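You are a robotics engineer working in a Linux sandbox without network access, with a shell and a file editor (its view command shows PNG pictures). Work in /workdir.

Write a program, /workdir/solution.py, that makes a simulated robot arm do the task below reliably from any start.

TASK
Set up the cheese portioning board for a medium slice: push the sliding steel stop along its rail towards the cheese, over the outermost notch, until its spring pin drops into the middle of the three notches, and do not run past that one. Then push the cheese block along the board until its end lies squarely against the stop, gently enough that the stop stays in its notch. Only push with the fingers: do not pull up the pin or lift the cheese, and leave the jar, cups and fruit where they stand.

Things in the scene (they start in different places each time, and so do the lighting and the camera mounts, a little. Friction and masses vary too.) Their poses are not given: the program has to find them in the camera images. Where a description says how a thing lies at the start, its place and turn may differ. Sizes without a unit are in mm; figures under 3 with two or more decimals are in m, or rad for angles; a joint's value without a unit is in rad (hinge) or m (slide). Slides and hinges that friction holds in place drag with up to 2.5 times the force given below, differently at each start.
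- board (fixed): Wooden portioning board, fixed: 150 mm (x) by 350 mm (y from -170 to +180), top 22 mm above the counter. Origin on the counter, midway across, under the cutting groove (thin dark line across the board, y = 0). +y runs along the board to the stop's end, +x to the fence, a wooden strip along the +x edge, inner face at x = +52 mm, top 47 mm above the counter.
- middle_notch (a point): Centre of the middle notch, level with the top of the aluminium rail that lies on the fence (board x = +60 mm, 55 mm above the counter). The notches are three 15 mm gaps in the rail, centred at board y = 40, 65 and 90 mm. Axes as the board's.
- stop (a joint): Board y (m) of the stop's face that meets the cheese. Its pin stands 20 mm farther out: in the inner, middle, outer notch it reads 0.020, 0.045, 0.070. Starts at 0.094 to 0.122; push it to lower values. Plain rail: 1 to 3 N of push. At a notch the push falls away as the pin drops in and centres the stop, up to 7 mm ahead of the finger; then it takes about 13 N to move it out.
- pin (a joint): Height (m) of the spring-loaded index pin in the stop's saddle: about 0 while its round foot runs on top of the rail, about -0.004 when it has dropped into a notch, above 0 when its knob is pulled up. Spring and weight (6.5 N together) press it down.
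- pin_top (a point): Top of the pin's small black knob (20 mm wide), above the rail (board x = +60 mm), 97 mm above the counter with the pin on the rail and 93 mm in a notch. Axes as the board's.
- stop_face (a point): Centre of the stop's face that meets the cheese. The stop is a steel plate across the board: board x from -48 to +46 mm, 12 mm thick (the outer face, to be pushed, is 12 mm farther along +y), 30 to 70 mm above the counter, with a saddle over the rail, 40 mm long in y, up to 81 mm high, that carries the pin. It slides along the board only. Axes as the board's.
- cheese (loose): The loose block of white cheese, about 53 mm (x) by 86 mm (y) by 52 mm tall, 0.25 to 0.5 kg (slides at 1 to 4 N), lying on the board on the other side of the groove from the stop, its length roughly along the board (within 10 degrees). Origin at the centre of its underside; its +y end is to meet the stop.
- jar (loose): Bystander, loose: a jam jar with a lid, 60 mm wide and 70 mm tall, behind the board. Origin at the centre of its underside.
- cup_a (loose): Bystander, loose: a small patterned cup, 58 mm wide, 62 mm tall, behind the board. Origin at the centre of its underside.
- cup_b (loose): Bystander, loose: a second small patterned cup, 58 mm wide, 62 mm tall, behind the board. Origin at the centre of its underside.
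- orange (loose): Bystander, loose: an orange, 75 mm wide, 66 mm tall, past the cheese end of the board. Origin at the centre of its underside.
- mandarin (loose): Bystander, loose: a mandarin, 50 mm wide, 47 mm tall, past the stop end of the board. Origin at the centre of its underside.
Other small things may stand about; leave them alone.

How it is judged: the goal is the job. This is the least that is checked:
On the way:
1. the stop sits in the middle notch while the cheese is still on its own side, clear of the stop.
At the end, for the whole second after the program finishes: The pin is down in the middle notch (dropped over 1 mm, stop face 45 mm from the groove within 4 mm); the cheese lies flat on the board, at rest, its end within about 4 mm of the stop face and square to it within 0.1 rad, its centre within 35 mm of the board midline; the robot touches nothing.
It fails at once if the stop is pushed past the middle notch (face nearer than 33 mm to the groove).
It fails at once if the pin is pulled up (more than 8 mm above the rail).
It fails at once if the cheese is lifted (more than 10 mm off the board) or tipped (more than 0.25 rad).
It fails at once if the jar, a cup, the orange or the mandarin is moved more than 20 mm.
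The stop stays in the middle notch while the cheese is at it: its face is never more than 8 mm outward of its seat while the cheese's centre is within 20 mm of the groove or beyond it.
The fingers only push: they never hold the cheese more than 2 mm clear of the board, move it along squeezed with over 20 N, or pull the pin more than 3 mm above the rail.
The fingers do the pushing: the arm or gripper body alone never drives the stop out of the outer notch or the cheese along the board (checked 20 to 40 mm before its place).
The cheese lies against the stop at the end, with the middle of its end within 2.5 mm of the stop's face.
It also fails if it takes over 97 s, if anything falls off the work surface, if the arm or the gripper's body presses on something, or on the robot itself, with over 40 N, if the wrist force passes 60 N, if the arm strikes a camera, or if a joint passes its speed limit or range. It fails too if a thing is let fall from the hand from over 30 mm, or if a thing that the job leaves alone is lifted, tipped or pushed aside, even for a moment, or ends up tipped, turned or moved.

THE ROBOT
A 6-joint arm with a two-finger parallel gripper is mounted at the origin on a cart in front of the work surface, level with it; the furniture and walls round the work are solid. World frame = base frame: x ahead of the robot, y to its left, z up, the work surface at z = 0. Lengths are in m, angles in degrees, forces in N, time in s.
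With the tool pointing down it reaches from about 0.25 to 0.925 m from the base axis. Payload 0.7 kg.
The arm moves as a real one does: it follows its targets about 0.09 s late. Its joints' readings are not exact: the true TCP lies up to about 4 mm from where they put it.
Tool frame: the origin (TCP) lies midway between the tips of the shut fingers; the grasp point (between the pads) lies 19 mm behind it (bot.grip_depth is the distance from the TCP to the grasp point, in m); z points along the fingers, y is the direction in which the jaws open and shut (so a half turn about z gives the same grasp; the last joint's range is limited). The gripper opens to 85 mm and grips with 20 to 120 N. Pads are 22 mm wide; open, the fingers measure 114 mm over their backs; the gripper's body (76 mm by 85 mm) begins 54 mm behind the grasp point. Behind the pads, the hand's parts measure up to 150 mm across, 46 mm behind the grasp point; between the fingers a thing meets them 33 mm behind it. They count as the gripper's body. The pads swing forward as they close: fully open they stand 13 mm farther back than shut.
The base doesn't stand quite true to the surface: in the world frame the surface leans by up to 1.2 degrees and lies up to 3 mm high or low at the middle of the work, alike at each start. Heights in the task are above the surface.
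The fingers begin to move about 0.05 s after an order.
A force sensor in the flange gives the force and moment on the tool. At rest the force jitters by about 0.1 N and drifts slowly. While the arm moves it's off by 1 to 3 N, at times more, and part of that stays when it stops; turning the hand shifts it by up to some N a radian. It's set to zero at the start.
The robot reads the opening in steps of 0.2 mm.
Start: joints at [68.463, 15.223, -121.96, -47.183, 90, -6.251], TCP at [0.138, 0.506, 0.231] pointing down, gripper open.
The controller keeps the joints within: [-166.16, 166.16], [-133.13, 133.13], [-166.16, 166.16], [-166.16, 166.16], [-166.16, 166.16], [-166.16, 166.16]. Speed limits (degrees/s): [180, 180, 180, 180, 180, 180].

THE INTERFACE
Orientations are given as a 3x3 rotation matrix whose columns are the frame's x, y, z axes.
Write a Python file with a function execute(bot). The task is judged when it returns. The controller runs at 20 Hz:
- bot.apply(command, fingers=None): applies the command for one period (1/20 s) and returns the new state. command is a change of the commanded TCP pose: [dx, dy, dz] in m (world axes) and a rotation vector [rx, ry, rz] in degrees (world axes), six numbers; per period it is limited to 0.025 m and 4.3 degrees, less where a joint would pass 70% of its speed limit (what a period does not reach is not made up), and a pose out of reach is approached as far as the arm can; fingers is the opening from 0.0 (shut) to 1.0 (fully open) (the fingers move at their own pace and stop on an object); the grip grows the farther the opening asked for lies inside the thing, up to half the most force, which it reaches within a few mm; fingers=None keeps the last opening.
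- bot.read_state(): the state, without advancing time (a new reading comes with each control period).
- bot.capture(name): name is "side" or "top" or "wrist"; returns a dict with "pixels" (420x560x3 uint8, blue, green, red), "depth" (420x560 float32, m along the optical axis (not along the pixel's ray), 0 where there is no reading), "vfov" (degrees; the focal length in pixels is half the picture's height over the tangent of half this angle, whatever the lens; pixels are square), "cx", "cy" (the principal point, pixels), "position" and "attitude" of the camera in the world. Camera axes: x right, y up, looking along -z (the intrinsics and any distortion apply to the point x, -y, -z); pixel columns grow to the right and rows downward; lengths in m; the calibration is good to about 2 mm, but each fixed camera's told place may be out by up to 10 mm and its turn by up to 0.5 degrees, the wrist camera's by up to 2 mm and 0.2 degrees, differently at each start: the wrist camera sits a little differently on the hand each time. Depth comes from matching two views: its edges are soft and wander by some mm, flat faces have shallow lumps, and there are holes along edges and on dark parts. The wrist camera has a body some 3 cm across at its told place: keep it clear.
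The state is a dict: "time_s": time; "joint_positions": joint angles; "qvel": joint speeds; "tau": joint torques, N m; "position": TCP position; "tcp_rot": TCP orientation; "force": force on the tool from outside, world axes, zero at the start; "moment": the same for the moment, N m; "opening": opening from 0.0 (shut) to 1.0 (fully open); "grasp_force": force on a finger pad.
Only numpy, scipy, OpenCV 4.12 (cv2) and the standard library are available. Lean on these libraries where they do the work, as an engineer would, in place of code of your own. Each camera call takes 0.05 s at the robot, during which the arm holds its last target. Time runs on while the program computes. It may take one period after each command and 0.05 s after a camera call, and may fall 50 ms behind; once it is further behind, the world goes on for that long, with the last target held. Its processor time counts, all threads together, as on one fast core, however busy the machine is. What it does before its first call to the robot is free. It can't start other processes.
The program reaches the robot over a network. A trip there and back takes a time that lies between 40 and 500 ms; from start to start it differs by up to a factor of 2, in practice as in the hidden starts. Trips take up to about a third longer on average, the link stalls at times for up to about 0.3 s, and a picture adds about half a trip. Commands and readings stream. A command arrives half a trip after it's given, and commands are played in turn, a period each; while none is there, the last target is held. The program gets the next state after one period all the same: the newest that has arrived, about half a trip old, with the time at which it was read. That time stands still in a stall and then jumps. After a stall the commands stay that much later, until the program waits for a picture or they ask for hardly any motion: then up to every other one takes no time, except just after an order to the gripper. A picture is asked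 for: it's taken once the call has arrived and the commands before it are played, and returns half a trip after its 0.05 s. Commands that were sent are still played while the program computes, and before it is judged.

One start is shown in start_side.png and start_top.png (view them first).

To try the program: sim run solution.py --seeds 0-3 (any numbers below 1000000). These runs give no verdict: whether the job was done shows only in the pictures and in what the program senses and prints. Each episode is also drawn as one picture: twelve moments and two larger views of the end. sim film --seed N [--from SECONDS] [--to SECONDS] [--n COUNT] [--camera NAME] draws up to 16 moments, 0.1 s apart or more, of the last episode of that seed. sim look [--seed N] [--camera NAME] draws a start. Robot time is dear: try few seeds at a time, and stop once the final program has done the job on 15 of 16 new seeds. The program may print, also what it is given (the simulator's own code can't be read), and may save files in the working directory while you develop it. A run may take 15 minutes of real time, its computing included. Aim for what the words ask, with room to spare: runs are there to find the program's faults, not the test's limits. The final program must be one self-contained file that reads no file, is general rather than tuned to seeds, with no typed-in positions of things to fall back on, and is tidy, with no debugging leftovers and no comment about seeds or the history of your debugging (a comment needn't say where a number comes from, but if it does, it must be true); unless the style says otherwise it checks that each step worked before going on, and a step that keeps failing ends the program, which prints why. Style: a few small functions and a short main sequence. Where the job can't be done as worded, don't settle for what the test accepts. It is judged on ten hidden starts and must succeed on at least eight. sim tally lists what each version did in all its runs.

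View /workdir/start_side.png

View /workdir/start_top.png

```bash
cd /workdir; ls -la; sim --help; python3 -c "import numpy, scipy, cv2; print(numpy.__version__, scipy.__version__, cv2.__version__)"; nproc
```

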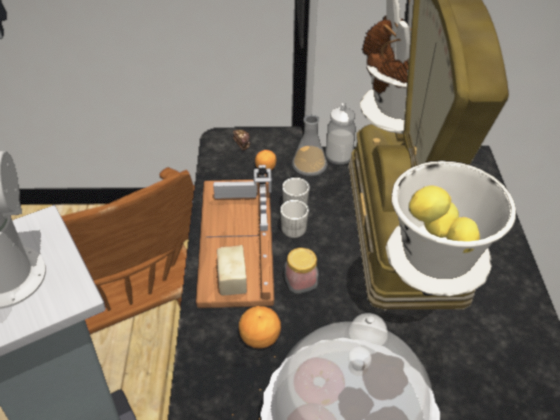

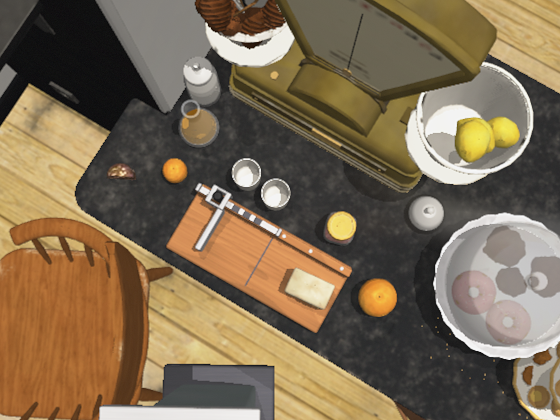

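```text
total 656
drwxr-xr-x  3 agent agent   4096 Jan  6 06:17 .
drwxr-xr-x 23 root  root    4096 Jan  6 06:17 ..
drwxr-xr-x  2 agent agent   4096 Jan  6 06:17 pics
-rw-r--r--  1 agent agent 300037 Jan  1  1970 start_side.png
-rw-r--r--  1 agent agent 355578 Jan  1  1970 start_top.png
usage: sim [-h] {run,look,film,tally} ...

positional arguments:
  {run,look,film,tally}

options:
  -h, --help            show this help message and exit
2.3.5 1.16.1 4.12.0
4
```

```bash
cd /workdir; sim run --help; sim look --help; sim film --help; ls pics; sim tally
```

```bash
cd /workdir; cat > cap.py <<'E'
import numpy as np, pickle, time
def execute(bot):
    s=bot.read_state(); print(s, bot.grip_depth)
    d={'s':s}
    for n in ('top','side','wrist'):
        d[n]=bot.capture(n); print(n,{k:v for k,v in d[n].items() if k not in('pixels','depth')}, bot.read_state()['time_s'])
    pickle.dump(d,open('cap_%d.pkl'%(time.time()*1000%1e9),'wb'))
E
sim run cap.py --seeds 0-3; ls . pics
```

```text
usage: sim run [-h] [--seeds SEEDS] [--film] program

positional arguments:
  program

options:
  -h, --help     show this help message and exit
  --seeds SEEDS
  --film
usage: sim look [-h] [--seed SEED] [--camera CAMERA]

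options:
  -h, --help       show this help message and exit
  --seed SEED
  --camera CAMERA
usage: sim film [-h] [--seed SEED] [--from START] [--to STOP] [--n N]
                [--camera CAMERA]

options:
  -h, --help       show this help message and exit
  --seed SEED
  --from START
  --to STOP
  --n N
  --camera CAMERA
no runs yet
```

```text
seed 0: ran (2.32 s)
  peaks (forces smoothed over 0.04 s; joint_speed as a share of its limit): {'wrist_N': 0.02, 'joint_speed': 0.0}
  printed:
    {'time_s': 0.0, 'joint_positions': array([  68.46276577,   15.25230211, -121.98664452,  -47.16201157,
             90.00027114,   -6.25120103]), 'qvel': array([ 0.10138412, -0.05133193, -0.16737049, -0.05370106, -0.15719154,
            0.0106591 ]), 'tau': array([-5.33878112e-02, -2.13768096e+01,  9.27462697e+00, -2.54376480e+00,
           -6.16362462e-03,  8.46317556e-03]), 'position': array([0.13829578, 0.50612352, 0.23079127]), 'tcp_rot': array([[ 2.63637586e-01,  9.64621675e-01, -4.97340479e-04],
           [ 9.64620880e-01, -2.63638012e-01, -1.24727920e-03],
           [-1.33427041e-03, -1.50915332e-04, -9.99999098e-01]]), 'force': array([0., 0., 0.]), 'moment': array([-4.96448958e-05, -6.98519544e-04,  4.22541737e-04]), 'grasp_force': 0.0, 'opening': 1.0003747072599531} 0.0187
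    top {'vfov': 34.50324922937702, 'cx': 278.0752669434919, 'cy': 219.16133614115432, 'position': array([ 0.34919846, -0.16801277,  1.38808536]), 'attitude': array([[-1.87698636e-04,  9.89871740e-01, -1.41964446e-01],
           [-9.99953325e-01,  1.18557121e-03,  9.58869175e-03],
           [ 9.65988394e-03,  1.41959619e-01,  9.89825314e-01]])} 0.2333
    side {'vfov': 36.30543962354839, 'cx': 273.799665972405, 'cy': 206.80919815748834, 'position': array([ 0.01857871, -0.99541059,  1.00537229]), 'attitude': array([[ 0.83595508,  0.3986648 , -0.37715444],
           [-0.54839231,  0.58040074, -0.60199739],
           [-0.02109445,  0.71007138,  0.70381366]])} 0.5833
    wrist {'vfov': 56.338125853949556, 'cx': 280.0409622412233, 'cy': 211.0883327634312, 'position': array([0.15132787, 0.58926906, 0.37374399]), 'attitude': array([[ 9.64709202e-01,  2.48751476e-01,  8.63646859e-02],
           [-2.63317453e-01,  9.11683373e-01,  3.15431999e-01],
           [-2.73072794e-04, -3.27041481e-01,  9.45009944e-01]])} 0.8917
seed 1: ran (2.34 s)
  peaks (forces smoothed over 0.04 s; joint_speed as a share of its limit): {'wrist_N': 0.02, 'joint_speed': 0.0}
  printed:
    {'time_s': 0.0, 'joint_positions': array([  68.46286648,   15.2523944 , -121.98678496,  -47.16211181,
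             90.00029959,   -6.25093466]), 'qvel': array([-0.01548236,  0.03105079, -0.14244488,  0.00960105,  0.16801138,
            0.15811775]), 'tau': array([-4.88620635e-02, -2.14041768e+01,  9.28495630e+00, -2.54066544e+00,
            1.68985781e-02,  1.95500195e-02]), 'position': array([0.13829449, 0.50612305, 0.23078975]), 'tcp_rot': array([[ 2.63640374e-01,  9.64620912e-01, -4.98649019e-04],
           [ 9.64620115e-01, -2.63640802e-01, -1.24924876e-03],
           [-1.33651571e-03, -1.51654463e-04, -9.99999095e-01]]), 'force': array([0., 0., 0.]), 'moment': array([0.00809624, 0.00539718, 0.00305075]), 'grasp_force': 0.0, 'opening': 1.0003747072599531} 0.0187
    top {'vfov': 34.50324922937702, 'cx': 278.0752669434919, 'cy': 219.16133614115432, 'position': array([ 0.34398919, -0.17725346,  1.38052446]), 'attitude': array([[-0.01900241,  0.9928392 , -0.11793741],
           [-0.9997731 , -0.01773315,  0.01180228],
           [ 0.00962636,  0.11813492,  0.99295089]])} 0.2583
    side {'vfov': 36.30543962354839, 'cx': 273.799665972405, 'cy': 206.80919815748834, 'position': array([ 0.03639177, -0.99064847,  1.02892917]), 'attitude': array([[ 0.84404026,  0.39473416, -0.36301652],
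           [-0.53621533,  0.6106918 , -0.58269087],
           [-0.00831678,  0.68646957,  0.72711096]])} 0.5667
    wrist {'vfov': 56.338125853949556, 'cx': 280.0409622412233, 'cy': 211.0883327634312, 'position': array([0.15132856, 0.58926859, 0.37374177]), 'attitude': array([[ 9.64709239e-01,  2.48751289e-01,  8.63648086e-02],
           [-2.63317316e-01,  9.11683415e-01,  3.15431993e-01],
           [-2.73248751e-04, -3.27041508e-01,  9.45009935e-01]])} 0.9
seed 2: ran (2.44 s)
  peaks (forces smoothed over 0.04 s; joint_speed as a share of its limit): {'wrist_N': 0.02, 'joint_speed': 0.0}
  printed:
    {'time_s': 0.0, 'joint_positions': array([  68.46300202,   15.25239785, -121.9867202 ,  -47.16202096,
             90.00019003,   -6.25085387]), 'qvel': array([-0.03655707, -0.07446338,  0.10933782,  0.07760968,  0.08612383,
           -0.11360639]), 'tau': array([-5.33128375e-02, -2.14225733e+01,  9.27381138e+00, -2.54418085e+00,
           -4.26990839e-03, -1.49182733e-02]), 'position': array([0.13829374, 0.5061234 , 0.2307899 ]), 'tcp_rot': array([[ 2.63639452e-01,  9.64621165e-01, -4.97056515e-04],
           [ 9.64620366e-01, -2.63639878e-01, -1.25043129e-03],
           [-1.33723641e-03, -1.49807817e-04, -9.99999095e-01]]), 'force': array([0., 0., 0.]), 'moment': array([-0.00012429,  0.00117621,  0.00088697]), 'grasp_force': 0.0, 'opening': 1.0003747072599531} 0.0187
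    top {'vfov': 34.50324922937702, 'cx': 278.0752669434919, 'cy': 219.16133614115432, 'position': array([ 0.33393618, -0.18642749,  1.41398698]), 'attitude': array([[-2.98189889e-02,  9.89708326e-01, -1.39958054e-01],
           [-9.99555311e-01, -2.95381697e-02,  4.08376792e-03],
           [-9.23656415e-05,  1.40017590e-01,  9.90149012e-01]])} 0.2917
    side {'vfov': 36.30543962354839, 'cx': 273.799665972405, 'cy': 206.80919815748834, 'position': array([ 0.0425562 , -0.99327015,  1.02471311]), 'attitude': array([[ 0.84753204,  0.37649463, -0.3740872 ],
           [-0.53058893,  0.58398896, -0.61435518],
           [-0.01283863,  0.71917222,  0.69471324]])} 0.6667
    wrist {'vfov': 56.338125853949556, 'cx': 280.0409622412233, 'cy': 211.0883327634312, 'position': array([0.15133213, 0.58927054, 0.37373988]), 'attitude': array([[ 9.64709139e-01,  2.48751761e-01,  8.63645661e-02],
           [-2.63317683e-01,  9.11683344e-01,  3.15431893e-01],
           [-2.72897712e-04, -3.27041347e-01,  9.45009991e-01]])} 1.0333
seed 3: ran (2.58 s)
  peaks (forces smoothed over 0.04 s; joint_speed as a share of its limit): {'wrist_N': 0.02, 'joint_speed': 0.0}
  printed:
    {'time_s': 0.0, 'joint_positions': array([  68.46290435,   15.25237973, -121.98682078,  -47.1620324 ,
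             90.00043513,   -6.25098772]), 'qvel': array([-0.06438856,  0.08569829,  0.02036379,  0.11125058, -0.04966323,
           -0.0739196 ]), 'tau': array([-7.07803817e-02, -2.14534812e+01,  9.26910964e+00, -2.52076670e+00,
            5.57844850e-03, -2.87774879e-03]), 'position': array([0.13829347, 0.50612278, 0.2307894 ]), 'tcp_rot': array([[ 2.63638843e-01,  9.64621329e-01, -5.01492805e-04],
           [ 9.64620532e-01, -2.63639275e-01, -1.25001301e-03],
           [-1.33800241e-03, -1.54198274e-04, -9.99999093e-01]]), 'force': array([0., 0., 0.]), 'moment': array([-0.00637372,  0.0009983 ,  0.00485885]), 'grasp_force': 0.0, 'opening': 1.0003747072599531} 0.0187
    top {'vfov': 34.50324922937702, 'cx': 278.0752669434919, 'cy': 219.16133614115432, 'position': array([ 0.34869097, -0.18665163,  1.40798712]), 'attitude': array([[-0.01224849,  0.99206432, -0.12513334],
           [-0.99990774, -0.01141711,  0.00735895],
           [ 0.00587189,  0.12521193,  0.99211264]])} 0.3167
    side {'vfov': 36.30543962354839, 'cx': 273.799665972405, 'cy': 206.80919815748834, 'position': array([ 0.01818849, -0.99396083,  1.02223646]), 'attitude': array([[ 0.85570306,  0.34985716, -0.38127713],
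           [-0.51684826,  0.61387108, -0.59668264],
           [ 0.02530131,  0.70764558,  0.70611443]])} 0.725
    wrist {'vfov': 56.338125853949556, 'cx': 280.0409622412233, 'cy': 211.0883327634312, 'position': array([0.15132917, 0.58926942, 0.3737425 ]), 'attitude': array([[ 9.64709159e-01,  2.48751650e-01,  8.63646651e-02],
           [-2.63317611e-01,  9.11683403e-01,  3.15431782e-01],
           [-2.73055549e-04, -3.27041266e-01,  9.45010019e-01]])} 1.1083
4 run
.:
cap.py
cap_216328530.pkl
cap_216328538.pkl
cap_216328605.pkl
cap_216328992.pkl
pics
start_side.png
start_top.png

pics:
```

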